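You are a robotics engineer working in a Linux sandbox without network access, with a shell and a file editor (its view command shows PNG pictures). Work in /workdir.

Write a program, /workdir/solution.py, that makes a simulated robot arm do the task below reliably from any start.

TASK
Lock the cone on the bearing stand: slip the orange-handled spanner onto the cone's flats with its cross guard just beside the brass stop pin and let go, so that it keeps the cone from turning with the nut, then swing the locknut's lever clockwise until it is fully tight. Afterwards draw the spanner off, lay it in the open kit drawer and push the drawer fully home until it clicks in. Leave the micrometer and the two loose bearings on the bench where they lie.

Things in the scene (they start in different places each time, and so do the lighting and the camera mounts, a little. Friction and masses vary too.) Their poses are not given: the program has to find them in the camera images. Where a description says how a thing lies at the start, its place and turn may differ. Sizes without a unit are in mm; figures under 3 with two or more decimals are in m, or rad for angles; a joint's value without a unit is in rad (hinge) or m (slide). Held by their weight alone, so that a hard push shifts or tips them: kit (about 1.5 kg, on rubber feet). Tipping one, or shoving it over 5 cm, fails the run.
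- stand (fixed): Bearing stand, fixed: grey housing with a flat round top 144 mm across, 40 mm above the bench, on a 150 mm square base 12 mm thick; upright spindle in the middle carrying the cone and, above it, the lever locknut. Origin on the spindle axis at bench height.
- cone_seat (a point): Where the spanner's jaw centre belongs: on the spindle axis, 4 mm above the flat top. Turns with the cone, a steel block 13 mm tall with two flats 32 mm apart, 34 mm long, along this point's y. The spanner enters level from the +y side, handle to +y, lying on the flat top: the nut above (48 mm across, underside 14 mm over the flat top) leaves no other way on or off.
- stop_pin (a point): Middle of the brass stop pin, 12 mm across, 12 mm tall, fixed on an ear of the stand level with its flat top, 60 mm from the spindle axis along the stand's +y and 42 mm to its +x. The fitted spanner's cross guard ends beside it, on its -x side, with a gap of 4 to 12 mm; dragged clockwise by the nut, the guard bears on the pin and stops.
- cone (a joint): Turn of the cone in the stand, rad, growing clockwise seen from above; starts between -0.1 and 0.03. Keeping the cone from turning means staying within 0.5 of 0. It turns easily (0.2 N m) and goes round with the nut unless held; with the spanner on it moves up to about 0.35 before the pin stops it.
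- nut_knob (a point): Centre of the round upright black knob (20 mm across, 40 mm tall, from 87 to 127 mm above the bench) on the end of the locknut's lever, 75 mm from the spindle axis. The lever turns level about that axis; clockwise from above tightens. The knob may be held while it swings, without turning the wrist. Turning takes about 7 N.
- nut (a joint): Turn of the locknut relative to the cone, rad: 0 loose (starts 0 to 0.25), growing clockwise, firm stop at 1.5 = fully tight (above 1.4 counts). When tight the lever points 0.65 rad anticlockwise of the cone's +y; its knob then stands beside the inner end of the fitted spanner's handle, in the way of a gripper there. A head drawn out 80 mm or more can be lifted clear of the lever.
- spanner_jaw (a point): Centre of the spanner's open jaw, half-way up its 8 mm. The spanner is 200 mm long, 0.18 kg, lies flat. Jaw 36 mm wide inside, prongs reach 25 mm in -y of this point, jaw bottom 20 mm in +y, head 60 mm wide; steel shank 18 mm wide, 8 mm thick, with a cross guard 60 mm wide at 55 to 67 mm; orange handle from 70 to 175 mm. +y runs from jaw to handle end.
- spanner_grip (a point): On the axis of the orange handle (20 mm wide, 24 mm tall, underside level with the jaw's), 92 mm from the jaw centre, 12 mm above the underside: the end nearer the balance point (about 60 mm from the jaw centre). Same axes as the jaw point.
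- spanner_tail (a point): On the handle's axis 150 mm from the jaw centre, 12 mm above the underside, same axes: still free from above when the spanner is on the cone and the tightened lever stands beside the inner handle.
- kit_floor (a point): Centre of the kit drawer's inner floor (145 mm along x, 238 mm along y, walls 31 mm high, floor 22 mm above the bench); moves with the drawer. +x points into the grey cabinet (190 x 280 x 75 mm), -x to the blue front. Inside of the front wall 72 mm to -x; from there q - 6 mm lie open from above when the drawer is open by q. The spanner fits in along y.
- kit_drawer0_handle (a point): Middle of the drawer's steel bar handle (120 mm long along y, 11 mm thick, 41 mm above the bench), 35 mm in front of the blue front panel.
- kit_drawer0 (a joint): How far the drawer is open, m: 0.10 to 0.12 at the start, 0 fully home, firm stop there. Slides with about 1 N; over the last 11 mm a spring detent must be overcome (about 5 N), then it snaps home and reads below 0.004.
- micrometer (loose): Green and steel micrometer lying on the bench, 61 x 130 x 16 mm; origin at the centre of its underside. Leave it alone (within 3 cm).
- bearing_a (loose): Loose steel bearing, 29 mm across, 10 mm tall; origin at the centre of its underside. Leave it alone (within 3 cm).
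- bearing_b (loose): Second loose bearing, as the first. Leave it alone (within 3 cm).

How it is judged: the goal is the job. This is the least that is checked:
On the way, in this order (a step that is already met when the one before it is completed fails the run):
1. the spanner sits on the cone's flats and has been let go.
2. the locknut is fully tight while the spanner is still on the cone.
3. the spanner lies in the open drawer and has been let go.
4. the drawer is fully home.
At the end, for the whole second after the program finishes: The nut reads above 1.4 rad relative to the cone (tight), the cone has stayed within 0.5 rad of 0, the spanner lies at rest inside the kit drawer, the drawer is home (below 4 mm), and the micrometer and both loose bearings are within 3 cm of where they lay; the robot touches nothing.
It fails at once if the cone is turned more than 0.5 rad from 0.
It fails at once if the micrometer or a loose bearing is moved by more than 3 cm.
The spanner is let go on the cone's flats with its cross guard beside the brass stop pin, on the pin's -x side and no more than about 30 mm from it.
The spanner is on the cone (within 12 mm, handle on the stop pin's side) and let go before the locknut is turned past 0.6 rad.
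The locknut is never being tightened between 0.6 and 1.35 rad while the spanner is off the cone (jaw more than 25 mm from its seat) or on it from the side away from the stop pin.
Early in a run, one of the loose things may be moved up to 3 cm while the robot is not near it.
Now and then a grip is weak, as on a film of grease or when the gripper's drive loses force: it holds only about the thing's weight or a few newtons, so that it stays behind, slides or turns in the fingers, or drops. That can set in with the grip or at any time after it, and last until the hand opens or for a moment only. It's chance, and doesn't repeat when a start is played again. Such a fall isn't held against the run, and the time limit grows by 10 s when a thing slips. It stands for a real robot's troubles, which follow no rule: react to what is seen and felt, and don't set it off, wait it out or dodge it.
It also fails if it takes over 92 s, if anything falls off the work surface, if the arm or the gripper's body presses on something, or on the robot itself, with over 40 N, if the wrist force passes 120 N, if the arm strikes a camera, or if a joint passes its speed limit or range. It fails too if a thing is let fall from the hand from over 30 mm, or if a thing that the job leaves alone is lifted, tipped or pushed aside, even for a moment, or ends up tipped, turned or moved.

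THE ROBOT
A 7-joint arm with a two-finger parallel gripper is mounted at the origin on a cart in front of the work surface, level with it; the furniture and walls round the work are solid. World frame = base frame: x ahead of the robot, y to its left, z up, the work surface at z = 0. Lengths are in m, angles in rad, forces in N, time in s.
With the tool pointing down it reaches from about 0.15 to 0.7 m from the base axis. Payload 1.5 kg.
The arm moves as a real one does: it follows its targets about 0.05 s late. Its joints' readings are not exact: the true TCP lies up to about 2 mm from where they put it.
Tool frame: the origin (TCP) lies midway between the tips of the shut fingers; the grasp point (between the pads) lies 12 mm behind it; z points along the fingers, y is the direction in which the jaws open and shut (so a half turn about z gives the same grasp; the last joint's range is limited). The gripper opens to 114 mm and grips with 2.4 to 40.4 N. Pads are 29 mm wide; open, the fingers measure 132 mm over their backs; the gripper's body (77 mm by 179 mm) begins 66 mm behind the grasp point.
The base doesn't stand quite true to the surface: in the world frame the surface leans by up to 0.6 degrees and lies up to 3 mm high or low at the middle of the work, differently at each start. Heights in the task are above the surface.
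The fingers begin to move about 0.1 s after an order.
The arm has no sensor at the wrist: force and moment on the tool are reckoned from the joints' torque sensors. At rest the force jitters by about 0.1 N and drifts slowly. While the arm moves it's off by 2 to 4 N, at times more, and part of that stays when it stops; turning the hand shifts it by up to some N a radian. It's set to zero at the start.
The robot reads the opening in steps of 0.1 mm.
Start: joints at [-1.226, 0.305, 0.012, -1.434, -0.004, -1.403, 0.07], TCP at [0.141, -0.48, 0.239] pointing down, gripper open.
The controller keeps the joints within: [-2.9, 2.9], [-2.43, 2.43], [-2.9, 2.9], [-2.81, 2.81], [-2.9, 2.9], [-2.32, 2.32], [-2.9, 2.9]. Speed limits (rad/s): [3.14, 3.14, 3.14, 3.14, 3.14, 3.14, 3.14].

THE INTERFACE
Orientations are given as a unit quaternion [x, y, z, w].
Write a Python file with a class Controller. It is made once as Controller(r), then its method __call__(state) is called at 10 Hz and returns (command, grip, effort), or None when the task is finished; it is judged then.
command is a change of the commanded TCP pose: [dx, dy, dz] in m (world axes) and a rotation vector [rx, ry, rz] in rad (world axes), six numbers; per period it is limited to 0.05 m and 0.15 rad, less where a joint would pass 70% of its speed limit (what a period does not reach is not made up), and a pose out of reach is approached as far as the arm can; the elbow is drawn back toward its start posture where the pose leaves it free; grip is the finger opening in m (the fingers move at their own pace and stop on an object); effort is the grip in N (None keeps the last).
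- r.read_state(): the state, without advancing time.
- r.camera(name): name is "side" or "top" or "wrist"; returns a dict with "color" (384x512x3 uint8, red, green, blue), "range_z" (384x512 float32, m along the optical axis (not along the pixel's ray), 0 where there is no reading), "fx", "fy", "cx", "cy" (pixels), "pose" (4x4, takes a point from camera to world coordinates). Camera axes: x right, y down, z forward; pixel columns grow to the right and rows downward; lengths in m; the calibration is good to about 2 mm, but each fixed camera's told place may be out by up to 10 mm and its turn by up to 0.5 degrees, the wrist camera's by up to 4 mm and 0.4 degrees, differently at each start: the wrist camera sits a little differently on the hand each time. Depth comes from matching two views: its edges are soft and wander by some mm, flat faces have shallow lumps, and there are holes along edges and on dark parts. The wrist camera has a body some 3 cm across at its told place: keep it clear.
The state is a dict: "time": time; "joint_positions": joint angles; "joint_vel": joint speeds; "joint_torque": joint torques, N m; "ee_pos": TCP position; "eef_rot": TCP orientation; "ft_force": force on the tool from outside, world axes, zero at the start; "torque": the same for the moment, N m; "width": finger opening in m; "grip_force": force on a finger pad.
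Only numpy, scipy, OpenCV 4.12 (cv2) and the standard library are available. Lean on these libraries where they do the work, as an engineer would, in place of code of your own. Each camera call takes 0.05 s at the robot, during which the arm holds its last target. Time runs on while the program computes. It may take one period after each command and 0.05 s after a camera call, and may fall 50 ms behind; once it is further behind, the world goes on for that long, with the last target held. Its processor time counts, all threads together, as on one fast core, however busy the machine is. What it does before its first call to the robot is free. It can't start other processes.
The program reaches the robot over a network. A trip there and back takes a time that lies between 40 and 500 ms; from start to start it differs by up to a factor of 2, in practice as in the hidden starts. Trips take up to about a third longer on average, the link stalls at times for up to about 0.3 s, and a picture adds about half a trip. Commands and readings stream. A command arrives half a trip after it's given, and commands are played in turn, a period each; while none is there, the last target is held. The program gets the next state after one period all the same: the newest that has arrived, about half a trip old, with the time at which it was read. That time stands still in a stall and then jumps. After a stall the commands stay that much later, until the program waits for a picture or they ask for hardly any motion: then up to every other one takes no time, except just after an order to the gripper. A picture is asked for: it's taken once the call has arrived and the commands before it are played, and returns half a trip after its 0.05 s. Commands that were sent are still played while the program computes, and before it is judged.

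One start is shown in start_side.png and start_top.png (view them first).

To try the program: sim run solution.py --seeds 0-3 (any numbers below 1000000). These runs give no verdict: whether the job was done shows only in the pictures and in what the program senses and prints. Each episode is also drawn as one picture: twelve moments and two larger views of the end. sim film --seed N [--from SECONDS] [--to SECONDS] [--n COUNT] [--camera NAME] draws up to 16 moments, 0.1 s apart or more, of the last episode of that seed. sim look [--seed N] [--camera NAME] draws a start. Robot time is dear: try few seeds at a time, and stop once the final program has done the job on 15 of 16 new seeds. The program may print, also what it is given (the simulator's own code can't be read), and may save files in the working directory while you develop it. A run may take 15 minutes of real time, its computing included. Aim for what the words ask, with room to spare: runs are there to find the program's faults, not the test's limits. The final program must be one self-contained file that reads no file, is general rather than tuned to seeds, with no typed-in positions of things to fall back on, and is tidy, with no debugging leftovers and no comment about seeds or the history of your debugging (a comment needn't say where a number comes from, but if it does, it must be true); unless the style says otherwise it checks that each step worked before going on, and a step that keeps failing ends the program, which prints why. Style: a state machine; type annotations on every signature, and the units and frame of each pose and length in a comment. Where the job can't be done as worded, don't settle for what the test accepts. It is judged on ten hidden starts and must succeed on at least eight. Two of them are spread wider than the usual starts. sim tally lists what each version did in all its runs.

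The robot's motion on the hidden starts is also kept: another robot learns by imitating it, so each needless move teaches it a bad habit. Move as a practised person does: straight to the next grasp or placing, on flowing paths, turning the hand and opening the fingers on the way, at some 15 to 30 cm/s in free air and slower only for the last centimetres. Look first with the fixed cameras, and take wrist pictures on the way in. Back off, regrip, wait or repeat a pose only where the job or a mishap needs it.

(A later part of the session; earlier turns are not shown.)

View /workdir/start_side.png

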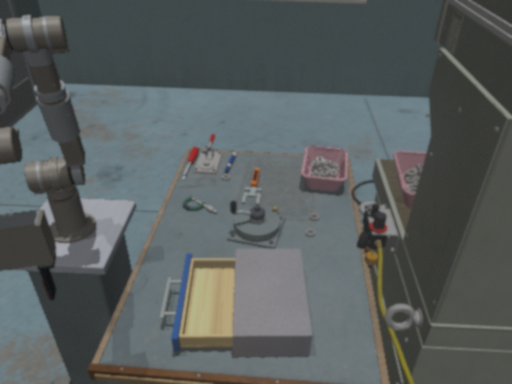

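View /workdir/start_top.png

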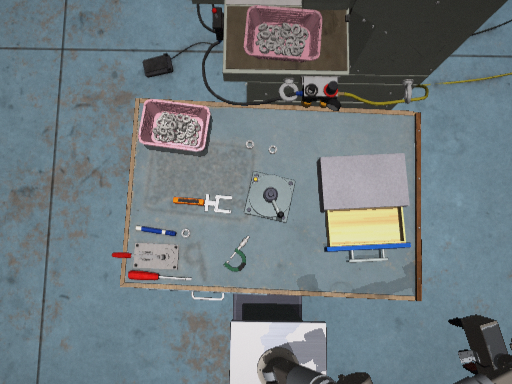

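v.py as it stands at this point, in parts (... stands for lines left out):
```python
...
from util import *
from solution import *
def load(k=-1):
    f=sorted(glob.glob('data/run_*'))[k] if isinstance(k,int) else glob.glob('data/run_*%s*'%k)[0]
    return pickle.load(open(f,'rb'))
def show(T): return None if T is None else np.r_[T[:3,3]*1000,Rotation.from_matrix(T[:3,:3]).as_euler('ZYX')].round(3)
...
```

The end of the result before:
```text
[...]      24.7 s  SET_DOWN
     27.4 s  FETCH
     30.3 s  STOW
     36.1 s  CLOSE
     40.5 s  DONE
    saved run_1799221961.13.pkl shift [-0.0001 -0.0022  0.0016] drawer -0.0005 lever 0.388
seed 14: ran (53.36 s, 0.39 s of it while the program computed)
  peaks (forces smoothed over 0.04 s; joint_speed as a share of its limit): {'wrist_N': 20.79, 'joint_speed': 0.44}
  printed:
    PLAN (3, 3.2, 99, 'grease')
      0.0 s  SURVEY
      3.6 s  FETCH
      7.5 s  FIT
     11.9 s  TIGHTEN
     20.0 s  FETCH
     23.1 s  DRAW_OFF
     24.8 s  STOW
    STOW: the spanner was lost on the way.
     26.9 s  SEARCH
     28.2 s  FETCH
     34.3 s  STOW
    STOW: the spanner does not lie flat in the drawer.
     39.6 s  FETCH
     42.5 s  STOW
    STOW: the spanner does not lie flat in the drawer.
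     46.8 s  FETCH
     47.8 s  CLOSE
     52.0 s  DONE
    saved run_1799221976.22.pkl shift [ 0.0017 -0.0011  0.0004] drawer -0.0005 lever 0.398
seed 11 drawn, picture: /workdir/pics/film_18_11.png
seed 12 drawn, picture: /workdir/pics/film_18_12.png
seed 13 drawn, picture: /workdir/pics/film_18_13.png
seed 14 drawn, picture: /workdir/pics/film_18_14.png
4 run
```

```bash
cd /workdir; python -c "
from v import *
log,pics,fin=load('1971.96'); trace(log,fin,6.8,8.5); trace(log,fin,23,25.3); a=pics[3:7]
log,pics,fin=load('1963.56'); trace(log,fin,7.6,10); a+=pics[3:7]
log,pics,fin=load('1961.13'); a+=pics[7:11]
log,pics,fin=load('1976.22'); trace(log,fin,25,28,2); a+=pics[8:]; summary('1976.22')
sheet(a)
"; sim film --seed 14 --from 25.5 --to 40 --n 16
```

View /workdir/m.png

```text
6.85 [-178.6  136.3    3.3] [-179.1  138.1    3.7] F [-0.7  0.4 -0.3] w 44.0/0 g 0.0 
6.94 [-178.6  136.3    3.3] [-178.5  136.7    3.2] F [0.4 1.1 0.6] w 44.0/0 g 0.0 
7.05 [-178.6  136.3    3.3] [-177.9  134.9    3. ] F [-0.8  1.1  1.6] w 40.9/0 g 0.0 
7.14 [-178.6  136.3    3.3] [-178.4  134.8    2.8] F [-0.5 -0.5  1.3] w 31.7/0 g 0.0 
7.25 [-178.6  136.3    3.3] [-178.7  135.4    2.6] F [0.8 0.3 1.6] w 19.9/0 g 24.0 
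7.35 [-178.6  136.3    3.9] [-178.7  135.4    2.6] F [ 0.8 -0.1  2.1] w 19.8/0 g 40.0 
7.45 [-178.6  136.3    6.3] [-178.7  135.6    2.6] F [ 0.3 -0.4  0.5] w 19.9/0 g 22.5 
7.54 [-178.6  136.3   12. ] [-178.9  136.2    3. ] F [ 0.5 -1.1  0.8] w 20.0/0 g 5.2 
7.65 [-178.2  136.3   21. ] [-179.1  136.5    4. ] F [ 1.5 -0.4  0.8] w 20.0/0 g 5.0 
7.74 [-173.3  136.7   31.4] [-179.7  136.2    8.4] F [-0.1 -1.3 -0.6] w 20.0/0 g 5.0 
7.84 [-162.3  137.7   40.2] [-179.6  135.9   17.9] F [-0.2  0.7 -1. ] w 19.9/0 g 5.0 
7.95 [-161.8  139.2   40.8] [-175.4  137.7   30.4] F [-1.9 -0.4  0.6] w 4.3/44 g 0.0 
8.18 [-161.8  139.2   40.8] [-162.4  136.4   42. ] F [-0.1 -1.3  0.7] w 0.4/44 g 0.0 
8.28 [-161.8  139.2   40.8] [-161.2  140.3   42.1] F [ 1.3 -1.7  1.9] w 3.0/44 g 0.0 
8.38 [-161.8  139.2   41.4] [-162.8  140.2   42. ] F [-1.5 -0.9  0.7] w 12.8/44 g 0.0 
8.47 [-161.8  139.2   43.9] [-160.9  139.1   41.6] F [-0.3  0.6  0.3] w 22.8/44 g 0.0 
23.00 [-29.2  69.  100. ] [-42.   63.6  98.7] F [-1.2 -1.9  0.4] w 19.5/0 g 30.0 
23.10 [-26.5  70.1 100. ] [-36.8  66.7  98.8] F [ 0.7 -1.5 -1.1] w 19.5/0 g 30.0 
23.20 [-24.3  70.9 100. ] [-32.7  68.9  98.8] F [-1.1 -2.7  0.3] w 19.5/0 g 30.0 
23.31 [-22.1  71.6 100. ] [-29.4  70.4  98.8] F [-0.7 -1.4 -0.7] w 19.5/0 g 30.0 
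23.41 [-19.9  72.2 100. ] [-28.1  71.   98.9] F [-2.2 -1.  -1.4] w 19.5/0 g 30.0 
23.49 [-17.7  72.8 100. ] [-27.4  71.3  98.8] F [-3.6 -1.6  0. ] w 19.5/0 g 30.0 
23.61 [-15.8  73.3 100. ] [-26.7  71.4  98.7] F [-5.8 -2.1  0.9] w 19.4/0 g 30.0 
23.71 [-14.5  73.6 100. ] [-26.   71.5  98.5] F [-7.1 -2.8  2.1] w 19.4/0 g 30.0 
23.80 [-13.8  73.7 100. ] [-25.5  71.6  98.4] F [-8.4 -4.2  3.2] w 19.4/0 g 30.0 
23.90 [-13.6  73.7 100. ] [-25.   71.7  98.3] F [-9.3 -3.9  3.1] w 19.5/0 g 30.0 
24.01 [-13.8  73.7 100. ] [-24.7  71.8  98.2] F [-10.9  -3.7   4.4] w 19.5/0 g 30.0 
24.10 [-14.4  73.5 100. ] [-24.6  71.9  98. ] F [-11.3  -3.4   5.1] w 19.5/0 g 30.0 
24.21 [-16.   73.1 100. ] [-24.6  72.2  97.7] F [-11.4  -2.7   7.9] w 19.5/0 g 30.0 
24.30 [-18.6  72.4 100. ] [-24.5  72.3  97.5] F [-12.5  -2.9   9.6] w 19.5/0 g 30.1 
24.41 [-21.7  71.5 100. ] [-24.6  72.2  97.7] F [-11.6  -3.6   7.8] w 19.5/0 g 30.0 
24.50 [-24.2  70.8 100. ] [-24.9  71.9  97.8] F [-9.5 -3.   7.4] w 19.5/0 g 30.0 
24.60 [-25.8  70.3 100. ] [-26.1  71.4  98. ] F [-8.  -1.6  7.3] w 19.5/0 g 30.0 
24.71 [-26.5  70.2 100. ] [-27.9  70.5  98.1] F [-6.5 -2.3  5.8] w 19.5/0 g 30.0 
24.81 [-26.6  70.1 100. ] [-29.   70.2  98.2] F [-5.  -1.8  3.8] w 19.5/0 g 30.0 
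24.91 [-26.6  70.1 100. ] [-29.3  70.2  98.1] F [-4.3 -1.7  4.2] w 19.5/44 g 30.0 
25.00 [-26.6  70.7 100. ] [-29.4  70.3  98.1] F [-4.8 -1.6  4.9] w 19.5/44 g 30.0 
25.10 [-26.6  73.1 100. ] [-27.6  71.3  97.7] F [-1.9 -2.5  0.9] w 23.3/44 g 1.1 
25.20 [-26.5  79.1 100. ] [-24.7  71.7  97.6] F [-0.1 -1.9  0.5] w 30.9/44 g 0.0 
7.68 [-173.8  134.1    5. ] [-174.5  133.8    4.5] F [-1.3 -1.   0.4] w 21.6/0 g 0.0 
7.78 [-173.8  134.1    5.6] [-174.5  133.9    4.4] F [-2.4 -0.6  2. ] w 20.0/0 g 40.0 
7.88 [-173.8  134.1    8.1] [-174.5  133.9    4.4] F [-2.  -0.9  2.1] w 20.0/0 g 40.0 
7.98 [-173.7  134.1   14.1] [-174.5  133.9    4.5] F [-2.2 -1.  -0.1] w 20.0/0 g 40.0 
8.08 [-173.3  134.1   24.4] [-174.4  134.2    5.2] F [-2.2 -0.4 -1.2] w 20.0/0 g 40.0 
8.18 [-170.1  134.4   37.1] [-175.7  133.5    8.7] F [-1.  -0.3 -3.6] w 20.0/0 g 40.0 
8.28 [-164.1  134.9   49.6] [-175.1  133.3   19.1] F [-2.9 -0.6 -2.3] w 20.0/0 g 40.0 
8.38 [-154.9  135.8   58.5] [-173.   133.3   31.8] F [-1.  -0.5 -1.2] w 20.0/0 g 40.0 
8.47 [-142.7  137.1   60.8] [-167.3  134.9   44.9] F [-2.2  1.2 -3. ] w 20.0/0 g 40.0 
8.58 [-128.   138.6   60.8] [-158.7  137.3   57.6] F [-3.4  0.8 -1.7] w 20.0/0 g 40.0 
8.68 [-110.4  140.4   60.8] [-145.5  141.6   63.1] F [-1.9  0.6 -2.3] w 20.0/0 g 40.0 
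8.78 [-90.1 142.5  60.8] [-133.5  143.6   63.8] F [-3.7  1.  -0.6] w 20.2/0 g 40.0 
8.88 [-69.  144.7  60.8] [-117.1  145.6   63.4] F [-2.5  1.7 -0.6] w 24.1/0 g 40.0 
8.98 [-49.  146.8  60.7] [-97.5 147.7  63.4] F [-2.9  0.7 -0.1] w 28.9/0 g 40.0 
9.07 [-31.7 148.5  60.7] [-78.8 149.8  63.4] F [-2.7  0.1  1.2] w 34.6/0 g 40.0 
9.18 [-18.3 149.9  60.7] [-56.8 152.   63.3] F [-2.9 -0.3  0.2] w 40.9/0 g 40.0 
9.28 [ -9.4 150.8  60.7] [-39.1 153.6  63.2] F [-4.8  0.6  0.3] w 44.5/0 g 40.0 
9.38 [ -4.5 151.3  60.7] [-24.3 154.   63.3] F [-3.6 -0.2 -0.8] w 44.6/0 g 40.0 
9.47 [ -2.5 151.5  60.7] [-11.7 154.2  64.2] F [-1.8  0.1  0.9] w 26.1/0 g 0.0 
9.58 [ -2.4 151.9  61.3] [ -4.1 151.2  64.3] F [-2.9  0.1  0.5] w 3.9/44 g 0.0 
9.84 [ -2.4 151.9  61.3] [ -2.8 152.2  61.7] F [-1.7  0.6  0.2] w 0.4/44 g 0.0 
9.94 [ -2.4 151.9  61.3] [ -2.6 152.1  61.3] F [-2.6  0.   0.7] w 3.0/44 g 0.0 
25.02 [  8.9 239.8  66.9] [  9.1 238.6  57.5] F [-0.4  0.9 -2.4] w 19.8/0 g 40.0 
25.23 [  9.  239.6  94.8] [  8.5 239.4  66.1] F [ 0.9  0.8 -3.7] w 19.8/0 g 40.0 
25.38 [  8.5 237.2 130.1] [  9.  238.6  88. ] F [-1.2  0.1 -3.9] w 19.8/0 g 40.0 
25.62 [  1.4 211.1 147.2] [  8.8 239.8 119.8] F [ 1.1  1.3 -4.3] w 19.8/0 g 40.0 
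25.82 [-10.1 169.5 147. ] [  5.3 225.3 146.5] F [-0.1  1.9 -2.1] w 19.8/0 g 40.0 
26.02 [-24.4 117.7 146.8] [ -5.4 183.4 148. ] F [ 0.7  1.7 -2.2] w 19.8/0 g 40.0 
26.23 [-39.2  64.  146.6] [-16.4 138.4 149.1] F [ 2.2  7.7 -0.2] w 20.6/0 g 40.0 
26.43 [-54.1  10.3 145.7] [-31.7  84.8 148.9] F [0.7 4.  0.2] w 20.0/0 g 40.0 
26.61 [-68.8 -43.  138.7] [-43.9  33.7 149.1] F [1.9 4.2 2. ] w 21.5/0 g 40.0 
27.02 [-74.9 -55.2 143.7] [-69.1 -44.3 141.8] F [ 0.6  3.3 -2.2] w 0.4/44 g 0.0 
27.22 [-74.9 -55.2 144.3] [-68.4 -43.4 140.2] F [ 0.2  0.3 -1.5] w 12.8/44 g 0.0 
27.42 [-74.9 -55.2 153. ] [-68.3 -38.6 138. ] F [ 1.7  1.7 -1.1] w 35.1/44 g 0.0 
27.62 [-74.8 -55.3 170.7] [-70.2 -42.2 143.1] F [-0.3  0.8 -0.6] w 43.9/44 g 0.0 
27.81 [-74.8 -55.4 179.4] [-68.2 -41.3 161.6] F [-1.8  1.1 -1.5] w 44.0/44 g 0.0 
== stand [587.351 -39.323   1.577   0.22   -0.004  -0.005] kit [ 550.822 -294.435    1.525    0.049    0.002   -0.001]
2 3.6 err [-4.  -2.7  2.8] free None lev 2.041 q None
3 5.9 err [ 0.3  2.6 -0.2] free (array([ 23.619, 321.508,   4.266,  -0.325,  -0.003,  -0.   ]), 'ag 0.96', '') lev None q None
4 9.7 err [0.3 1.4 0.3] held (array([-0.459, 60.736, 60.396,  0.047, -0.001,  0.002]), 'ag 0.71', 'droop 0.000 st 93') lev None q None
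5 11.6 err [-0.2  0.9 -0.3] held (array([-0.06 ,  0.999, 44.766,  0.033, -0.001, -0.002]), 'ag 0.60', 'droop -0.002 st 93') lev 0.322 q None
6 14.6 err [ 1.1 -0.5  0. ] free (array([-0.243,  2.773, 43.75 ,  0.026, -0.008,  0.006]), 'ag 0.82', '') lev 2.03 q None
7 21.5 err [-0.6  2.   0.1] free (array([ 0.225,  0.374, 43.914, -0.097, -0.001,  0.001]), 'ag 0.81', '') lev 0.398 q None
8 24.8 err [-0.2  1.2  0.2] held (array([  4.485, 101.664,  56.449,  -0.028,  -0.001,   0.001]), 'ag 0.86', 'droop 0.000 st 140') lev None q None
9 26.9 err [ -3.3 -13.2   5.1] free None lev None q (array([ 443.385, -306.831,    1.273,    0.05 ]), 108.7)
10 28.2 err [ 3.  12.9 -5.5] free (array([-150.315,   50.984,    6.517,    0.401,    0.002,    2.97 ]), 'ag -0.22', '') lev 1.157 q (array([ 443.501, -306.822,    1.228,    0.05 ]), 108.9)
11 32.6 err [-0.8 -0.4  1.7] free (array([-147.806,   43.938,    8.994,    0.397,    0.002,    2.978]), 'ag -0.25', '') lev 1.141 q None
12 36.7 err [0.6 0.7 0.2] free (array([-103.555, -164.433,  111.058,   -0.176,    0.005,    3.131]), 'ag -0.01', '') lev None q (array([ 442.508, -301.13 ,    2.448,    0.051]), 107.1)
13 39.6 err [ 0.2  0.9 -0.6] free (array([-124.506, -169.208,   31.989,   -0.166,    0.005,    2.99 ]), 'ag -0.16', '') lev None q (array([ 442.519, -301.543,    2.314,    0.048]), 107.2)
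14 40.8 err [ 0.1  1.4 -0.1] free (array([-124.432, -172.158,   29.675,   -0.174,    0.005,    2.966]), 'ag -0.31', '') lev None q (array([ 442.081, -301.354,    2.023,    0.048]), 107.3)
15 43.9 err [ 1.7 -0.3  1.1] free (array([-120.482, -161.437,  114.53 ,   -0.172,    0.005,   -3.125]), 'ag 0.00', '') lev None q (array([ 442.358, -301.16 ,    2.069,    0.05 ]), 107.0)
16 46.8 err [-0.4  0.6 -0.8] free (array([-135.45 , -161.313,   29.825,   -0.114,    0.005,    2.966]), 'ag -0.29', '') lev None q (array([ 447.675, -300.36 ,    2.101,    0.045]), 102.0)
17 47.8 err [-0.3 -0.1 -0.1] free (array([-134.823, -157.199,   31.078,   -0.117,    0.005,    2.985]), 'ag -0.21', '') lev None q (array([ 447.509, -301.131,    2.043,    0.045]), 102.2)
18 52.0 err [-0.3  0.5 -0.5] free None lev None q (array([ 550.822, -294.435,    1.525,    0.049]), -0.5)
picture: /workdir/pics/part_0_14.png
```

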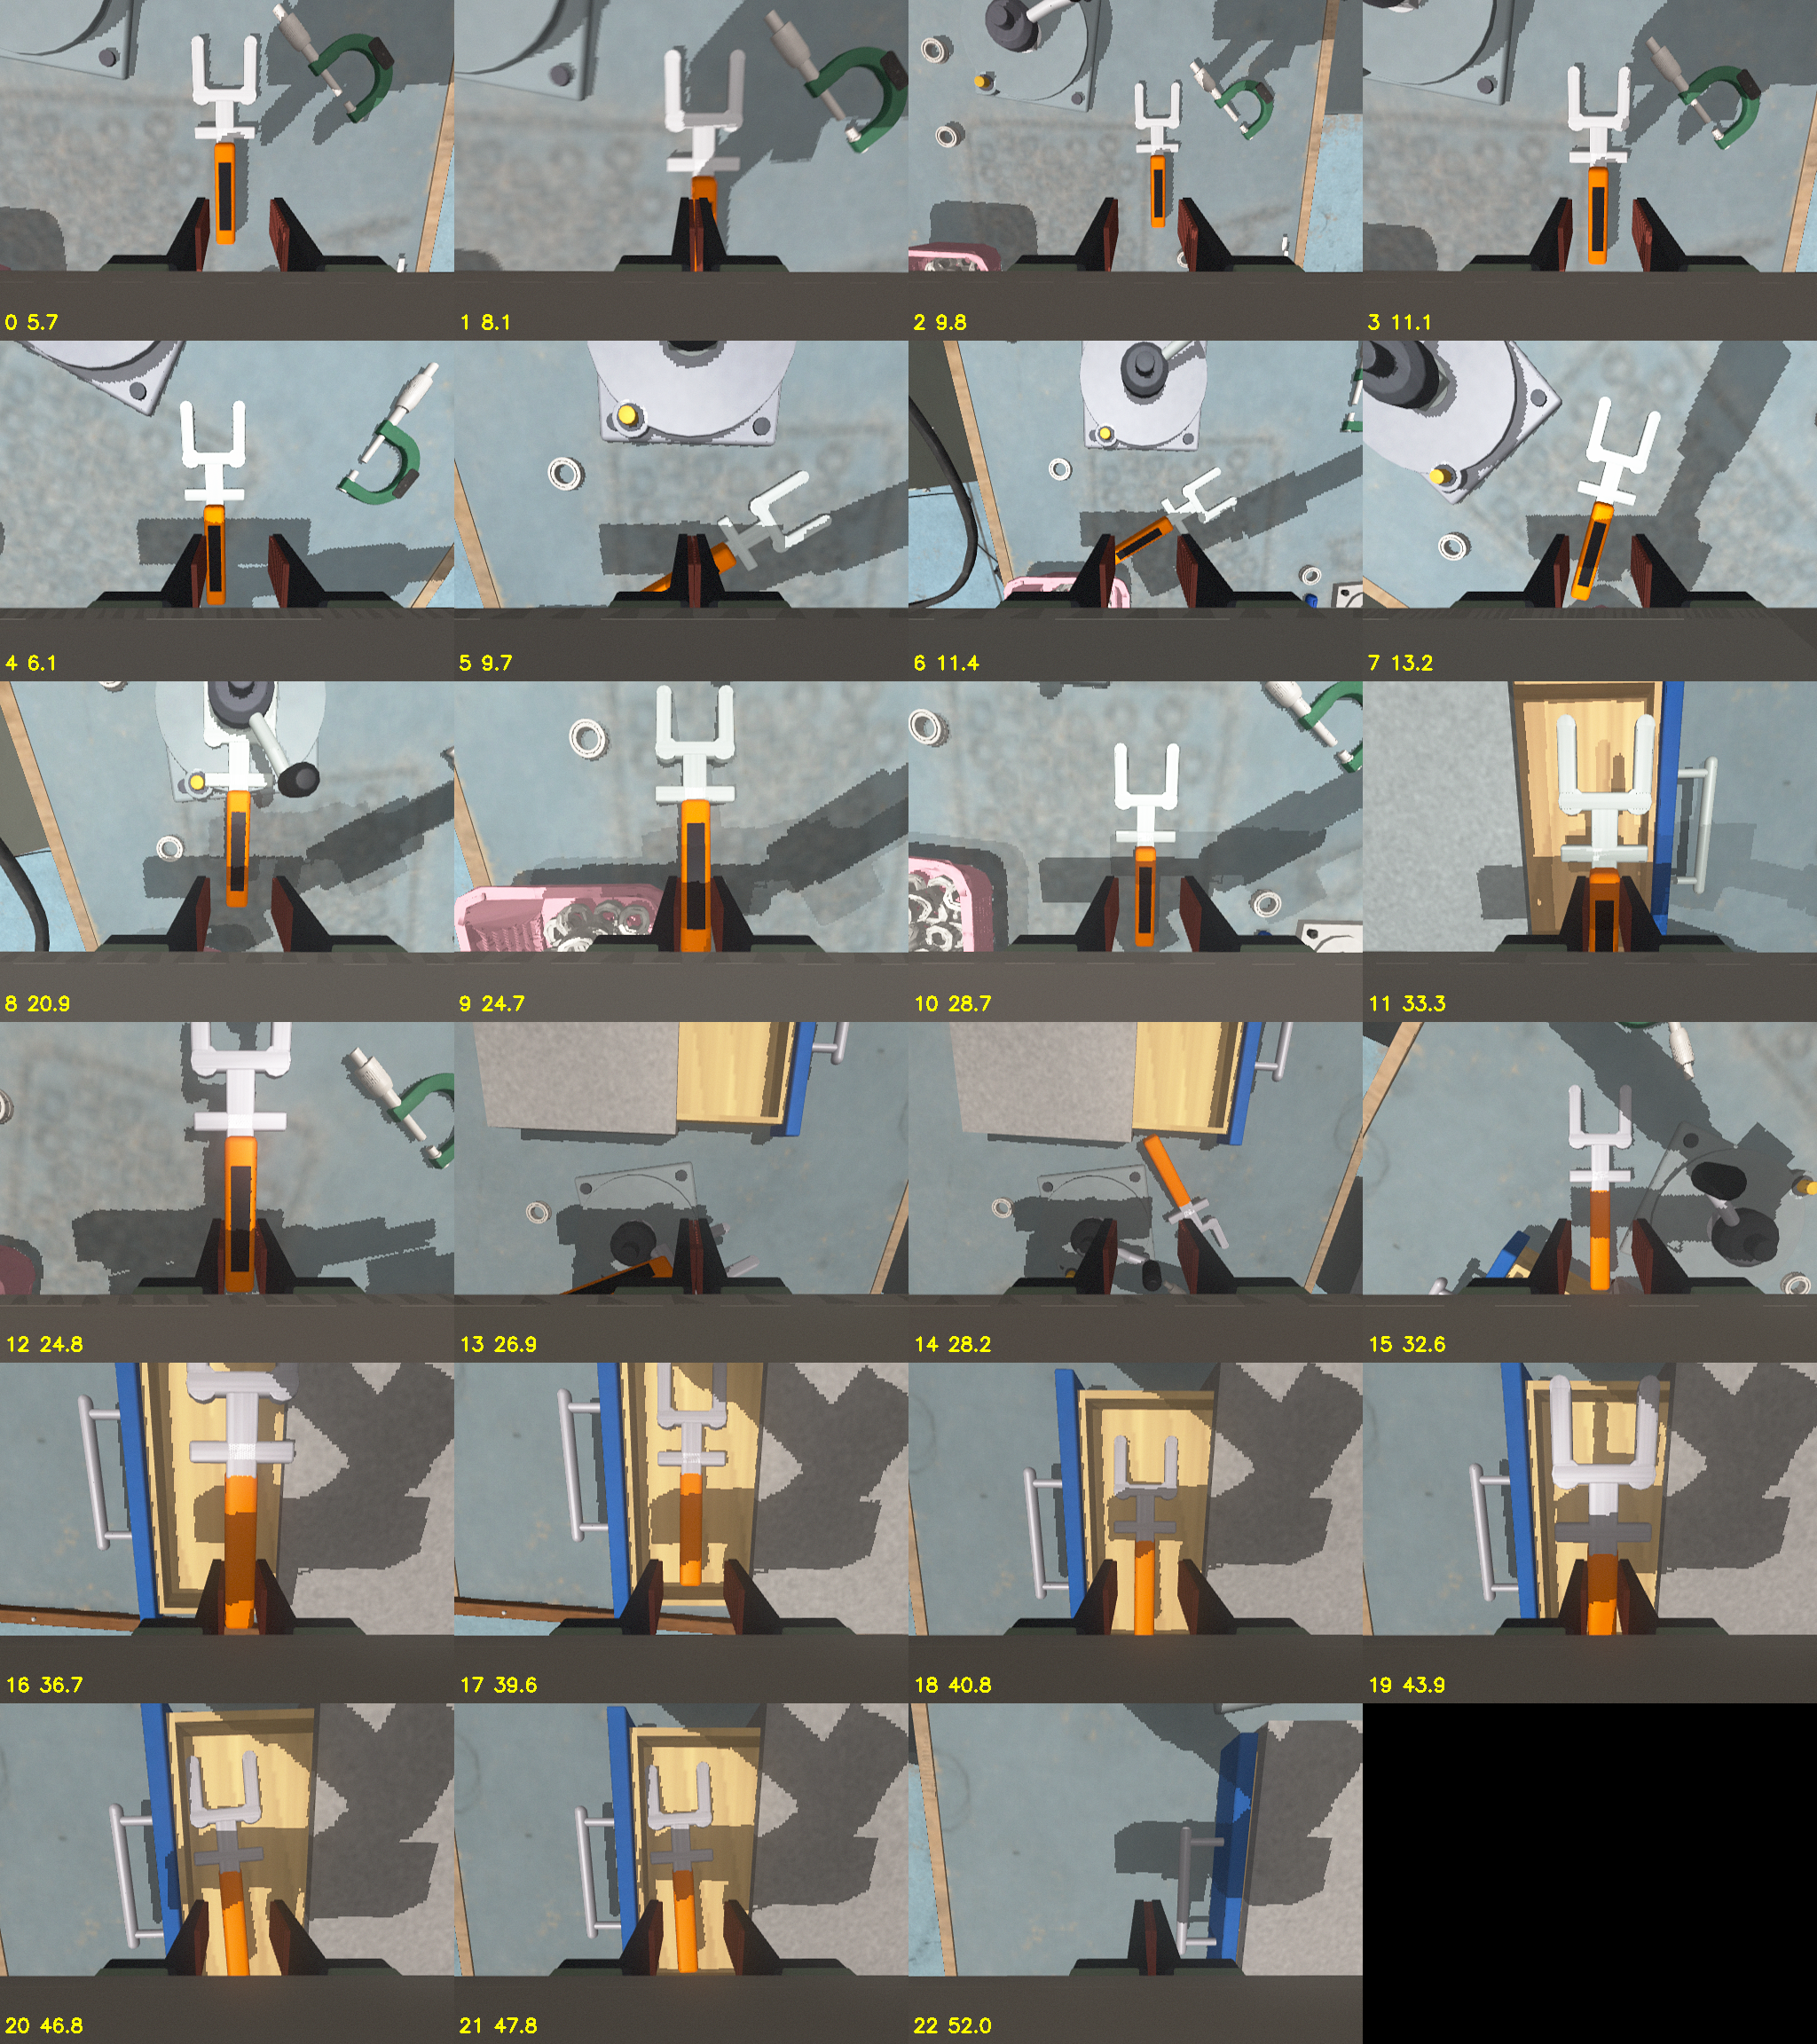

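```bash
cd /workdir; python - <<'E'
s=open('solution.py').read()
def rep(a,b,n=1):
    global s
    assert s.count(a)>=1,a
    s=s.replace(a,b)
def between(a,b,new):
    global s
    i=s.index(a); j=s.index(b,i); s=s[:i]+new+s[j:]
rep("LEVER_TIGHT = 0.48 ","LEVER_TIGHT = 0.49 ")
rep("LEVER_PRESS = 0.20","LEVER_PRESS = 0.22")
rep("DRAW_GAP = 0.100 ","DRAW_GAP = 0.105 ")
rep("""HALF_PLATE = 0.004
""","""HALF_PLATE = 0.004
FLIP = np.diag([-1.0, 1.0, -1.0, 1.0])          # turns a spanner frame upside down
""")
rep("""    tool = goal @ np.linalg.inv(held)
""","""    tool = (goal @ FLIP if is_flipped(held) else goal) @ np.linalg.inv(held)
""")
between("def held_pose(","def droop_of(",'''def held_pose(station: float, droop: float = 0.0, rise: float = 0.0, flipped: bool = False) -> Frame:
    """Spanner in the tool frame: gripped at `station` (m), head down by `droop` (rad), and
    shifted toward the palm by `rise` (m)."""
    cos, sin = np.cos(droop), np.sin(droop)
    pose = np.eye(4)
    pose[:3, :3] = [[0.0, -cos, sin], [-1.0, 0.0, 0.0], [0.0, -sin, -cos]]
    if flipped:
        pose = pose @ FLIP
    pose[:3, 3] = [0.0, 0.0, -GRIP_DEPTH - rise] - pose[:3, :3] @ [0.0, station, HANDLE_AXIS]
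    return pose


def is_flipped(held: Frame) -> bool:
    """Whether a spanner at `held` (tool frame) is upside down."""
    return bool(held[1, 0] > 0)


''')
rep("local(held, [0.0, 0.0, -0.007])","local(held, [0.0, 0.0, -GRIP_DEPTH])")
rep("apply(spanner, [0.0, station, 0.008])","apply(spanner, [0.0, station, HANDLE_AXIS])")
rep("hand[:3] += 0.007 *","hand[:3] += GRIP_DEPTH *")
rep("HANDLE_WIDTH, HANDLE_TOP = 0.020, 0.020","HANDLE_WIDTH, HANDLE_AXIS, HANDLE_TOP = 0.020, 0.008, 0.020")
rep("OPENING = 0.044\n","OPENING = 0.044\nGRIP_DEPTH = 0.007                      # from the TCP back to the gripped handle's axis\n")
# stand from the top camera: place only
between("def find_pin(","def spot_stand(",'''def find_pin(view: View, near: Array) -> Optional[Array]:
    """Centre (m, bench frame x and y) of the brass pin's top among a wrist picture's pixels `near`."""
    brass = near & view.coloured((14, 32), 80) & view.between(PIN_HEIGHT - 0.003, PIN_HEIGHT + 0.005)
    parts = blobs(brass, 3)
    return view.level[parts[0]][:, :2].mean(axis=0) if parts else None


''')
between("def spot_stand(","def refind_stand(",'''def spot_stand(view: View) -> Optional[Array]:
    """Rough place (m, world) of the stand in the top picture: a disc with a boss on it."""
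    reach = TOP_RADIUS / view.pixel_size()
    size = int(1.4 * reach)
    radius = np.hypot(*np.mgrid[-size:size + 1, -size:size + 1]) / reach
    rings = ((radius < 0.25, view.between(0.065, 0.100)),
             ((radius > 0.45) & (radius < 0.9), view.between(0.030, 0.050)),
             ((radius > 1.15) & (radius < 1.4), view.between(-0.015, 0.022)))
    match = sum(cv2.filter2D(mask.astype(np.float32), -1, (ring / ring.sum()).astype(np.float32))
                for ring, mask in rings) * view.valid
    if match.max() < 2.0:
        return None
    centre = find_spindle(view, view.level.reshape(-1, 3)[np.argmax(match)])
    return None if centre is None else apply(view.bench, [*centre, 0.0])


def find_spindle(view: View, guess: Array) -> Optional[Array]:
    """The spindle axis (m, bench frame x and y) from the nut and the spindle's top near `guess`."""
    centre = None
    for reach, low in ((0.035, 0.068), (NUT_RADIUS + 0.002, 0.068), (0.016, 0.085)):
        boss = view.between(low, 0.100) & (view.distance_from(guess) < reach)
        if boss.sum() >= 12:
            centre = guess = view.level[boss][:, :2].mean(axis=0)
    return centre


def find_stand(view: View, guess: Array) -> Optional[Frame]:
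    """The stand in a wrist picture, from its spindle and pin, given a rough place (m, world)."""
    centre = find_spindle(view, local(view.bench, guess))
    if centre is None:
        return None
    pin = find_pin(view, np.abs(view.distance_from(centre) - np.linalg.norm(PIN)) < 0.012)
    if pin is None:
        return None
    return view.bench @ frame([*centre, 0.0], bearing(pin - centre) - bearing(PIN))


''')
between("def agreement(","    z = np.maximum(seen",'''def agreement(view: View, poses: Array) -> Array:
    """For each pose (world) of the spanner, the share of its face that the picture confirms, less
    what speaks against it: seeing through the face, or finding the face's level beside it."""
    samples = np.vstack([SPANNER_FACE, SPANNER_HALO]).astype(np.float32)
    poses = relative(view.camera, poses).astype(np.float32)
    from_below = np.einsum("ni,ni->n", poses[:, :3, 2], poses[:, :3, 3]) > 0
    levels = np.where(from_below[:, None], np.float32(-HALF_PLATE), samples[:, 2])
    seen = poses[:, :3, :2] @ samples[:, :2].T + poses[:, :3, 2:3] * levels[:, None] + poses[:, :3, 3:]
''')
rep('''near its upper half."""''','''near the half that faces the camera."""''')
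rep("""    for reach in (0.007, 0.003):
        near = local(pose, points)
        near = near[(near[:, 2] > 0.0) & (near[:, 2] < 0.026) & (np.abs(near[:, 0]) < 0.04)]
""","""    side = np.sign(local(pose, view.camera[:3, 3])[2])
    for reach in (0.007, 0.003):
        near = local(pose, points)
        near = near[(side * near[:, 2] > 0.0) & (side * near[:, 2] < 0.026) & (np.abs(near[:, 0]) < 0.04)]
""")
between("def find_spanner(","def find_near(",'''def poses_on_handle(handle: Array, flipped: bool) -> list[Frame]:
    """Poses (world) of the spanner that could account for the orange points (m, world), which may
    show only one end of the handle. None do if the points are not shaped like it."""
    axis = long_axis(handle)
    offsets = handle - handle.mean(axis=0)
    ends = np.percentile(offsets @ axis, [0.5, 99.5])
    if not 0.04 < np.ptp(ends) < 0.125 or abs(axis[2]) > 0.9:
        return []
    across = np.cross(axis, [0.0, 0.0, 1.0])
    across /= np.linalg.norm(across)
    centre = handle.mean(axis=0) + across * middle(offsets @ across)
    poses = []
    for sign, pitch, yaw in product((1, -1), (-0.08, -0.04, 0.0, 0.04, 0.08), (-0.04, 0.0, 0.04)):
        axes = Rotation.from_matrix(np.c_[sign * across, sign * axis, np.cross(across, axis)])
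        pose = rigid(centre, axes * Rotation.from_rotvec([pitch, 0.0, yaw]))
        near, far = np.sort(sign * ends)
        for y, sunk in product((near - HANDLE_START, far - HANDLE_END), (0.0, 0.003, 0.006)):
            poses.append(pose @ frame([0.0, y, sunk - HALF_PLATE]) @ FLIP if flipped
                         else pose @ frame([0.0, y, sunk - HANDLE_TOP]))
    return poses


def find_spanner(view: View, tool: Optional[Frame] = None) -> Optional[Frame]:
    """The spanner wherever it lies, from its orange handle; `tool` is given for wrist pictures."""
    close = tool is not None
    orange = view.coloured((8, 24), 205 if close else 170) & view.between(-0.005, 0.14)
    best_score, best_pose = 0.2 if close else -0.2, None
    for part, flipped in product(blobs(orange, int(0.012 / view.pixel_size()) + 1), (False, True)):
        poses = poses_on_handle(view.points[part].astype(float), flipped) if part.sum() >= 15 else []
        if poses:
            scores = agreement(view, np.array(poses)) - 0.1 * flipped
            if scores.max() > best_score:
                best_score, best_pose = scores.max(), poses[np.argmax(scores)]
    if best_pose is None or not close:
        return best_pose
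    return refine_spanner(view, best_pose, clear_of_gripper(view, tool))


''')
rep("from enum import Enum, auto\n","from enum import Enum, auto\nfrom itertools import product\n")
rep("held_pose(station, droop, rise)\n","held_pose(station, droop, rise, is_flipped(expected))\n")
rep("""        self.drawer = 0.0 ""","""        self.detour: list[Leg] = []                     # way past the knob for the next carry
        self.drawer = 0.0 """)
rep("""            if stop is not None and stop():
                return False
""","""            if stop is not None and stop():
                yield from self._hold(3)
                return False
""")
rep("        if not touching:\n","        if not touching and np.abs(self.state[\"joint_vel\"]).max() < 0.15:\n")
rep('''    def _resisted(''','''    def _slipping(self) -> bool:
        """Whether the fingers have lost their force, or the handle is leaving or twisting them open."""
        return self.state["grip_force"] < 0.5 * self.effort or abs(self.state["width"] - HANDLE_WIDTH) > 0.003

    def _resisted(''')
between("    def _is_stowed(","    def _route(",'''    def _is_stowed(self, spanner: Frame) -> bool:
        """Whether the spanner lies within the drawer's walls, low enough to pass into the cabinet."""
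        points = np.vstack([SPANNER_FACE, SPANNER_FACE * [1.0, 1.0, 0.0] - [0.0, 0.0, HALF_PLATE]])
        x, y, z = local(self.kit, apply(spanner, points)).T
        return bool(x.min() > FLOOR_X[0] - 0.002 and x.max() < FLOOR_X[1] + 0.002
                    and np.abs(y).max() < FLOOR_HALF_Y + 0.002
                    and abs(z.min() - FLOOR_HEIGHT) < 0.006 and z.max() < PANEL_HEIGHT + 0.004)

''')
rep("FLOOR_HALF_Y, FLOOR_HEIGHT, WALL_HEIGHT = 0.119, 0.022, 0.053","FLOOR_HALF_Y, FLOOR_HEIGHT = 0.119, 0.022")
rep('''    def _route(self, goal: Hand, load: Optional[Frame] = None) -> list[Leg]:
        """Legs to `goal` that lift the fingers, or the spanner held at `load` (tool frame), over the
        stand and the kit where those lie in the way."""
''','''    def _route(self, goal: Hand, load: Optional[Frame] = None) -> list[Leg]:
        """Legs to `goal` that start straight up if it lies higher, and lift the fingers, or the
        spanner held at `load` (tool frame), over the stand and the kit where those are in the way."""
        start = raised(self.hand, np.clip(goal[2] - self.hand[2], 0.0, 0.025))
''')
rep("hands = np.linspace(self.hand, goal, 25)","hands = np.linspace(start, goal, 25)")
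rep("            return [Leg(goal)]","            return [Leg(start), Leg(goal)]")
rep("        return [Leg(at_height(first, max(z, first[2]))), Leg(at_height(last, max(z, last[2]))), Leg(goal)]",
"        return [Leg(start), Leg(at_height(first, max(z, first[2]))), Leg(at_height(last, max(z, last[2]))),\n                Leg(goal)]")
between("    def _survey(","    def _at_knob(",'''    def _survey(self) -> Stage:
        self.target = self._measured()
        self.hand = self.home = hand_at(self.target[:3, 3], self.target[:3, 0])
        top = self._look_fixed("top")
        place, kit, spanner = spot_stand(top), find_kit(top), find_spanner(top)
        if place is None or kit is None:
            yield from self._hold(1)
            return self._retry(Step.SURVEY, "the stand or the kit is not seen", Step.SURVEY)
        self._calibrate_wrist()

        facing = self.target[:3, 0] if spanner is None else -spanner[:3, 1]
        lookout = hand_at(place + [0.0, 0.0, SAFE_HEIGHT + 0.02], facing)
        lookout[:2] -= hand_frame(lookout)[:2, :3] @ self.mount[:3, 3]      # camera over the spindle
        yield from self._move(Leg(lookout))
        view = self._look()
        stand = find_stand(view, place)
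        lever = None if stand is None else find_lever(view, stand)
        if lever is None:
            yield from self._move(Leg(self.home))
            return self._retry(Step.SURVEY, "the stand is not seen from the wrist", Step.SURVEY)
        correction = frame(stand[:3, 3] - place)        # the top camera's error in place
        self.stand, self.lever = stand, lever
        self.kit, self.drawer = correction @ kit[0], kit[1]
        if spanner is None:
            return self._retry(Step.SURVEY, "the spanner is not seen", Step.SEARCH)
        self.spanner = correction @ spanner
        return Step.FETCH

    def _fetch(self) -> Stage:
        by_lever = (self.swung or self.tight) and self._is_on_top(self.spanner)
        stations = [s for s in GRIP_STATIONS if s >= TAIL_STATION or not by_lever]
        self.grip = OPENING
        hover = raised(hand_gripping(self.spanner, stations[0]), 0.06 if by_lever else 0.08)
        hover[4] = 0.0
        if self.swung:      # the open fingers back off the knob first
            back = self.hand - np.r_[0.04 * hand_frame(self.hand)[:3, 0], 0.0, 0.0]
            yield from self._move(Leg(back, blend=0.015), Leg(hover))
        else:
            yield from self._move(*self._route(hover))
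        view = self._look()
        spanner = find_spanner(view, self.tool)
        if spanner is None:
            return self._retry(Step.FETCH, "the spanner is not seen", Step.SEARCH)
        self.spanner = spanner
        if self.rest is None:
            self.rest = spanner
        if self.swung:
            self.swung, self.tight = False, self._see_tight(view)
            if not self.tight:
                return self._retry(Step.TIGHTEN, "the lever is not seen at its stop", Step.TIGHTEN)
        if self.tight and self._see_kit(view) and self._is_stowed(spanner):
            return Step.CLOSE

        station = free_station(view, self.tool, spanner, stations)
        grasp = hand_gripping(spanner, station)
        yield from self._move(Leg(raised(grasp, 0.035)), Leg(grasp, NEAR))
        if not (yield from self._grasp(FIRM_GRIP)):
            yield from self._release()
            return self._retry(Step.FETCH, "no firm grip on the handle", Step.FETCH)
        self.held = held_pose(station, np.arcsin(spanner[2, 1]) - grasp[4], flipped=spanner[2, 2] < 0)
        if not self.tight:
            return Step.FIT
        return Step.DRAW_OFF if self._is_on_top(spanner) else Step.STOW

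    def _fit(self) -> Stage:
        entry = hand_placing(self._on_stand(ENTRY_GAP, CONE_MIDDLE, 0.016), self.held)
        on_top = self._is_on_top(self.spanner)
        on_flats = on_top and self._gap(self.spanner) < 0.015
        arrived = True
        if not on_top:
            arrived = yield from self._move(*self._route(entry, self.held), stop=self._slipping)
        elif not on_flats:
            yield from self._move(Leg(raised(entry, -0.014), NEAR, 0.005), Leg(entry, NEAR))
        view = self._look(touching=on_flats)
        if not self._see_held(view):
            return self._lost(Step.FIT, view)
        if not on_flats and self._is_loose():
            return self._retry(Step.FIT, "the spanner is slipping in the fingers", Step.SET_DOWN)
        if not arrived:
            return self._retry(Step.FIT, "the grip gave way for a moment", Step.FIT)
        self.stand = refind_stand(view, self.stand)

        way = ((ENTRY_GAP - 0.004, 0.003, NEAR), (0.046, 0.003, NEAR), (0.028, 0.003, SLOW),
               (0.004, 0.002, 1.5 * SLOW), (0.0, 0.001, SLOW))      # gap (m), lift (m), speed (m/s)
        legs = [Leg(hand_placing(self._on_stand(gap, CONE_MIDDLE, lift), self.held), speed, 0.006)
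                for gap, lift, speed in (way[-1:] if on_flats else way)]
        yield from self._move(*legs, stop=self._resisted(-self.stand[:3, 1], 14.0))
        view = self._look(touching=True)
        if not self._see_held(view):
            return self._lost(Step.FIT, view)
        if not self._is_seated(self.spanner):
            return self._retry(Step.FIT, "the spanner did not go fully onto the flats", Step.FIT)
        yield from self._release()
        return Step.TIGHTEN

''')
rep("""        lever, spanner = find_lever(view, self.stand), find_near(view, self.tool, self.spanner)
        if spanner is None:
            spanner = find_spanner(view, self.tool)
        if spanner is None or not self._is_seated(spanner):
""","""        lever = find_lever(view, self.stand)
        if not (self._see_spanner(view) and self._is_seated(self.spanner)):
""")
rep("""        yield from self._move(Leg(self._at_knob(lever, KNOB_HEIGHT)), Leg(self._at_knob(lever, height), NEAR))
""","""        yield from self._move(Leg(self._at_knob(lever, KNOB_HEIGHT + 0.012), blend=0.012),
                              Leg(self._at_knob(lever, height), NEAR))
""")
between("    def _draw_off(","    def _close(",'''    def _draw_off(self) -> Stage:
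        # Turned back a little within the jaw's play, so that the head passes clear of the pin.
        angle = max(bearing(relative(self.stand, self.spanner)[:3, 1]), GUARD_ON_PIN + 0.06)
        way = ((0.015, 0.0015, SLOW), (0.055, 0.002, NEAR), (DRAW_GAP, 0.025, FAST))    # as in _fit
        legs = [Leg(hand_placing(self._on_stand(gap, angle, lift), self.held), speed, 0.01)
                for gap, lift, speed in way if gap > self._gap(self.spanner)]
        yield from self._move(*legs, stop=self._empty)
        view = self._look()
        if not self._see_held(view):
            return self._lost(Step.DRAW_OFF, view)
        gap = self._gap(self.spanner)
        if gap < 0.012:
            yield from self._release()
            return self._retry(Step.DRAW_OFF, "the spanner stayed on the cone", Step.FETCH)
        if gap < 0.08 and abs(droop_of(self.held)) < MAX_TILT:
            return self._retry(Step.DRAW_OFF, "the spanner lagged behind", Step.DRAW_OFF)
        if self._is_loose():
            return self._retry(Step.DRAW_OFF, "the spanner is slipping in the fingers", Step.SET_DOWN)
        # Cross the stand on the pin's side: a spanner that droops there cannot catch the lever.
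        self.detour = [Leg(hand_placing(self.stand @ frame([0.035, y, SPINDLE_HEIGHT + 0.022]), self.held))
                       for y in (gap - 0.005, -station_of(self.held))]
        return Step.STOW

    def _stow(self) -> Stage:
        station, loose = station_of(self.held), self._is_loose()
        if loose:       # it may come to hang straight down
            goal = hand_placing(self._in_drawer(station - TIP_Y + 0.055), held_pose(station))
            legs = self._route(goal, held_pose(station, np.pi / 2))
        else:
            goal = hand_placing(self._in_drawer(0.085), self.held)
            legs = [*self.detour, Leg(goal)] if self.detour else self._route(goal, self.held)
        self.detour = []
        arrived = yield from self._move(*legs, stop=self._empty if loose else self._slipping)
        view = self._look()
        if not self._see_held(view):
            return self._lost(Step.STOW, view)
        if not arrived:
            go_back = self._is_loose() and local(self.stand, self.hand[:3])[1] > 0.1
            return self._retry(Step.STOW, "the grip gave way", Step.SET_DOWN if go_back else Step.STOW)
        if not self._see_kit(view):
            return self._retry(Step.STOW, "the drawer is not seen", Step.STOW)
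        yield from self._lay(self._in_drawer(0.0))
        yield from self._move(Leg(raised(self.hand, 0.075)))
        view = self._look()
        if not (self._see_kit(view) and self._see_spanner(view) and self._is_stowed(self.spanner)):
            return self._retry(Step.STOW, "the spanner is not seen lying in the drawer", Step.FETCH)
        return Step.CLOSE

    def _lay(self, goal: Frame, distant: bool = False) -> Motion:
        """Lay the spanner at `goal` (world) and let go. One that hangs head down is stood on its
        prongs and lowered about them with a light grip, turning level in the fingers."""
        droop, station = droop_of(self.held), station_of(self.held)
        if abs(droop) <= MAX_TILT:
            lift = 0.001 + (HANDLE_TOP - HALF_PLATE) * is_flipped(self.held)
            down = raised(hand_placing(goal, self.held), lift)
            legs = [Leg(raised(down, 0.045)), Leg(raised(down, 0.012), 1.5 * NEAR), Leg(down, SLOW)]
        else:
            self.effort = PIVOT_GRIP
            legs = []
            for angle in np.linspace(np.clip(droop, 0.0, np.pi / 2), 0.0, 8):
                tipped = goal @ rigid([0.0, TIP_Y, 0.0], Rotation.from_rotvec([angle, 0.0, 0.0]))
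                lean = max(min(droop - angle, angle - 0.5, 0.5), 0.0)   # rad; tips a steep spanner over
                place = apply(tipped, [0.0, station - TIP_Y, 0.002])
                legs.append(Leg(hand_at(place, -goal[:3, 1], -lean), 1.5 * NEAR))
            legs.insert(0, Leg(raised(legs[0].hand, 0.02)))
        if distant:
            legs[:1] = self._route(legs[0].hand, self.held)
        yield from self._move(*legs, stop=self._resisted(np.array([0.0, 0.0, -1.0]), 20.0))
        yield from self._release()
        self.spanner = goal

    def _set_down(self) -> Stage:
        yield from self._lay(self.rest, distant=True)
        return Step.FETCH

    def _search(self) -> Stage:
        self.grip = OPENING
        lookout = at_height(self.hand, max(self.hand[2], self.stand[2, 3] + SAFE_HEIGHT + 0.03))
        lookout[4] = 0.0
        yield from self._move(Leg(lookout))
        spanner = find_spanner(self._look(), self.tool)
        for name in ("top", "side"):
            if spanner is None:
                spanner = find_spanner(self._look_fixed(name))
        if spanner is None:     # the arm may be hiding it
            yield from self._move(Leg(self.hand + 0.5 * (self.home - self.hand)))
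            return self._retry(Step.SEARCH, "the spanner is not found", Step.SEARCH)
        self.spanner = spanner
        return Step.FETCH

''')
between("    def _above_bench(","    def _on_stand(",'''    def _see_spanner(self, view: View) -> bool:
        """Update where the spanner lies; False if the picture does not show it."""
        spanner = find_near(view, self.tool, self.spanner)
        if spanner is None:
            spanner = find_spanner(view, self.tool)
        if spanner is not None:
            self.spanner = spanner
        return spanner is not None

    def _see_held(self, view: View) -> bool:
        """Update where the spanner sits in the fingers; False if it is no longer in them."""
        held = None if self._empty() else find_held(view, self.tool, self.held)
        if held is not None:
            self.held, self.spanner = held, self.tool @ held
        return held is not None

    def _see_kit(self, view: View) -> bool:
        """Update the kit's frame and the drawer's opening; False if the picture does not show them."""
        kit = find_kit(view, self.kit)
        if kit is not None:
            self.kit, self.drawer = kit
        return kit is not None

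    def _see_tight(self, view: View) -> bool:
        """Update the lever's angle; True if, measured from the spanner, it is at the nut's stop."""
        lever = find_lever(view, self.stand)
        if lever is None:
            return False
        self.lever = lever
        return bool(lever - bearing(relative(self.stand, self.spanner)[:3, 1]) < LEVER_TIGHT + 0.06)

    def _lost(self, step: Step, view: View) -> Step:
        """The step that follows when the spanner has left the fingers."""
        following = Step.FETCH if self._see_spanner(view) else Step.SEARCH
        return self._retry(step, "the spanner slipped out of the fingers", following)

    def _is_loose(self) -> bool:
        """Whether the spanner has turned in the fingers, or their grip is weak."""
        return abs(droop_of(self.held)) > MAX_TILT or self._slipping()

    # -------------------------------------------------------------------------- places

    def _gap(self, spanner: Frame) -> float:
        """Distance (m) of the spanner's jaw centre from the spindle axis."""
        return float(np.hypot(*local(self.stand, spanner[:3, 3])[:2]))

    def _in_drawer(self, lift: float) -> Frame:
        """Spanner in the middle of the drawer's open part, `lift` (m) above the floor, the way
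        round that is nearer to the hand's heading."""
        x = (FLOOR_X[0] + PANEL_HALF + self.drawer) / 2
        yaw = 0.0 if self.kit[:3, 1] @ hand_frame(self.hand)[:3, 0] < 0 else np.pi
        return (self.kit @ frame([x, 0.0, FLOOR_HEIGHT + HALF_PLATE + lift], yaw)
                @ frame([0.0, -(TIP_Y + HANDLE_END) / 2, 0.0]))

''')
rep("np.hypot(*pose[:2, 3]) < ENTRY_GAP","self._gap(spanner) < ENTRY_GAP")
rep("np.hypot(*local(self.stand, spanner[:3, 3])[:2]) < 0.007","self._gap(spanner) < 0.007")
rep('''    def _look_fixed(''','''    def _calibrate_wrist(self) -> None:
        """With the arm at rest and the hand open, find where the wrist camera really sits."""
        picture = self.robot.camera("wrist")
        self.state = self.robot.read_state()
        self.mount = relative(self._measured(), picture["pose"])
        shift = tool_shift(View(picture, picture["pose"]), self._measured())
        if shift is not None:
            self.mount_shift = relative(self.mount, frame(-shift) @ self.mount)

    def _look_fixed(''')
open('solution.py','w').write(s)
E
cat > off.py <<'E'
from v import *
import solution as S_
n=len(glob.glob('data/run_*'))
for k in range(n):
    log,pics,fin=load(k)
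    top=View(pics[0],pics[0]['pose']); pl=spot_stand(top); kt=find_kit(top); sp=find_spanner(top)
    o=top.coloured((8,24),170)&top.between(-0.005,0.14)&(np.linalg.norm(top.points-apply(sp,[0,.12,.01]),axis=-1)<0.07)
    v,t=V(pics[2]); st=find_stand(v,pl); pin=v.hsv[(np.linalg.norm(v.points-apply(st,[*PIN,0.052]),axis=-1)<0.004)]
    v3,t=V(pics[3]); s3=find_spanner(v3,t); hd=v3.hsv[(np.linalg.norm(v3.points-apply(s3,[0,0.078,0.02]),axis=-1)<0.005)]
    sd=V(pics[1])[0]
    print(k,'stand',((pl-st[:3,3])*1000).round(),'q %.3f'%kt[1],'sp ag %.2f n %d up %d'%(agreement(top,sp[None])[0],o.sum(),sp[2,2]>0),'yaw %.2f'%bearing(relative(sp,s3)[:3,1]),'pin',np.median(pin,0),'handle',np.median(hd,0),'blue',np.median(top.hsv[np.linalg.norm(top.points-apply(kt[0],[0,0,0.063]),axis=-1)<0.007],0))
log,pics,fin=load('1976.22')
for p in pics[10:18]:
    v,t=V(p); s=find_spanner(v,t); print(show(relative(p['kit'],s)),agreement(v,s[None]))
E
python off.py
```

```text
0 stand [6. 4. 9.] q 0.117 sp ag 0.37 n 136 up 1 yaw 0.01 pin [ 23. 173. 243.] handle [ 15. 255. 174.] blue [109. 198. 161.]
1 stand [6. 4. 9.] q 0.117 sp ag 0.37 n 136 up 1 yaw 0.01 pin [ 22. 174. 238.] handle [ 15.  255.  173.5] blue [109. 198. 161.]
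2 stand [-7.  7.  0.] q 0.108 sp ag 0.43 n 143 up 1 yaw 0.00 pin [ 20. 177. 242.] handle [ 17. 221. 254.] blue [108.  196.5 160. ]
3 stand [11.  1. 10.] q 0.112 sp ag 0.38 n 139 up 1 yaw 0.00 pin [ 25.  172.5 253. ] handle [ 22. 255. 255.] blue [109. 198. 147.]
4 stand [  1. -12.  -0.] q 0.120 sp ag 0.33 n 108 up 1 yaw 0.02 pin [ 20. 178. 123.] handle [ 24. 255. 255.] blue [109. 202. 174.]
5 stand [ -8.   1. -10.] q 0.123 sp ag 0.45 n 131 up 1 yaw 0.02 pin [ 20. 170. 148.] handle [ 13. 233. 177.] blue [107. 202. 198.]
6 stand [-1. -3. -3.] q 0.122 sp ag 0.47 n 117 up 1 yaw 0.01 pin [ 30. 161. 252.] handle [ 22. 250. 254.] blue [109.  201.  197.5]
7 stand [ 2. -5.  3.] q 0.123 sp ag 0.44 n 80 up 1 yaw 0.00 pin [ 21. 185. 164.] handle [ 21. 255. 236.] blue [110. 166. 135.]
8 stand [ 7. -4. -6.] q 0.115 sp ag 0.37 n 121 up 1 yaw 0.01 pin [ 21.  183.  103.5] handle [ 17. 255. 251.] blue [109. 206. 156.]
9 stand [-2.  3. -1.] q 0.120 sp ag 0.30 n 95 up 1 yaw -0.00 pin [ 23. 188. 249.] handle [ 17. 255. 253.] blue [108.  188.5 181.5]
10 stand [ 0. -7.  4.] q 0.122 sp ag 0.31 n 105 up 1 yaw -0.01 pin [ 27. 178. 252.] handle [ 14. 255. 233.] blue [108. 202. 160.]
11 stand [14.  3. -1.] q 0.126 sp ag 0.36 n 120 up 1 yaw 0.00 pin [ 23. 163. 245.] handle [ 12. 203. 183.] blue [108. 204. 169.]
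12 stand [ 9.  3. 10.] q 0.119 sp ag 0.41 n 117 up 1 yaw 0.01 pin [ 26.  159.  253.5] handle [ 19. 224. 254.] blue [111.  154.5 159. ]
13 stand [ 3.  6. -4.] q 0.112 sp ag 0.42 n 114 up 1 yaw 0.00 pin [ 28.  150.5 253. ] handle [ 22. 255. 254.] blue [108.  205.  175.5]
14 stand [-5. -3. -5.] q 0.107 sp ag 0.45 n 129 up 1 yaw 0.00 pin [ 22. 185. 240.] handle [ 17. 255. 253.] blue [109.  201.  163.5]
15 stand [-0.  7.  2.] q 0.108 sp ag 0.33 n 129 up 1 yaw 0.04 pin [ 22. 174. 242.] handle [ 11. 182. 162.] blue [108. 197. 184.]
[-15.175 284.306   6.944   0.58    0.003   2.967] [0.6768]
[-16.754 283.631   7.709   0.554   0.005   2.971] [0.9575]
[ 65.612  78.928 111.274   0.006   0.007   3.13 ] [0.8216]
[63.792 69.476 29.618  0.007  0.004  2.968] [0.9444]
[63.367 69.605 29.478 -0.011 -0.005  2.966] [0.9076]
[ 65.409  80.054 113.126   0.009  -0.003   3.14 ] [0.7676]
[50.344 77.92  29.732  0.053  0.001  2.967] [0.9168]
[44.932 77.184 29.754  0.055  0.005  2.967] [0.9262]
```

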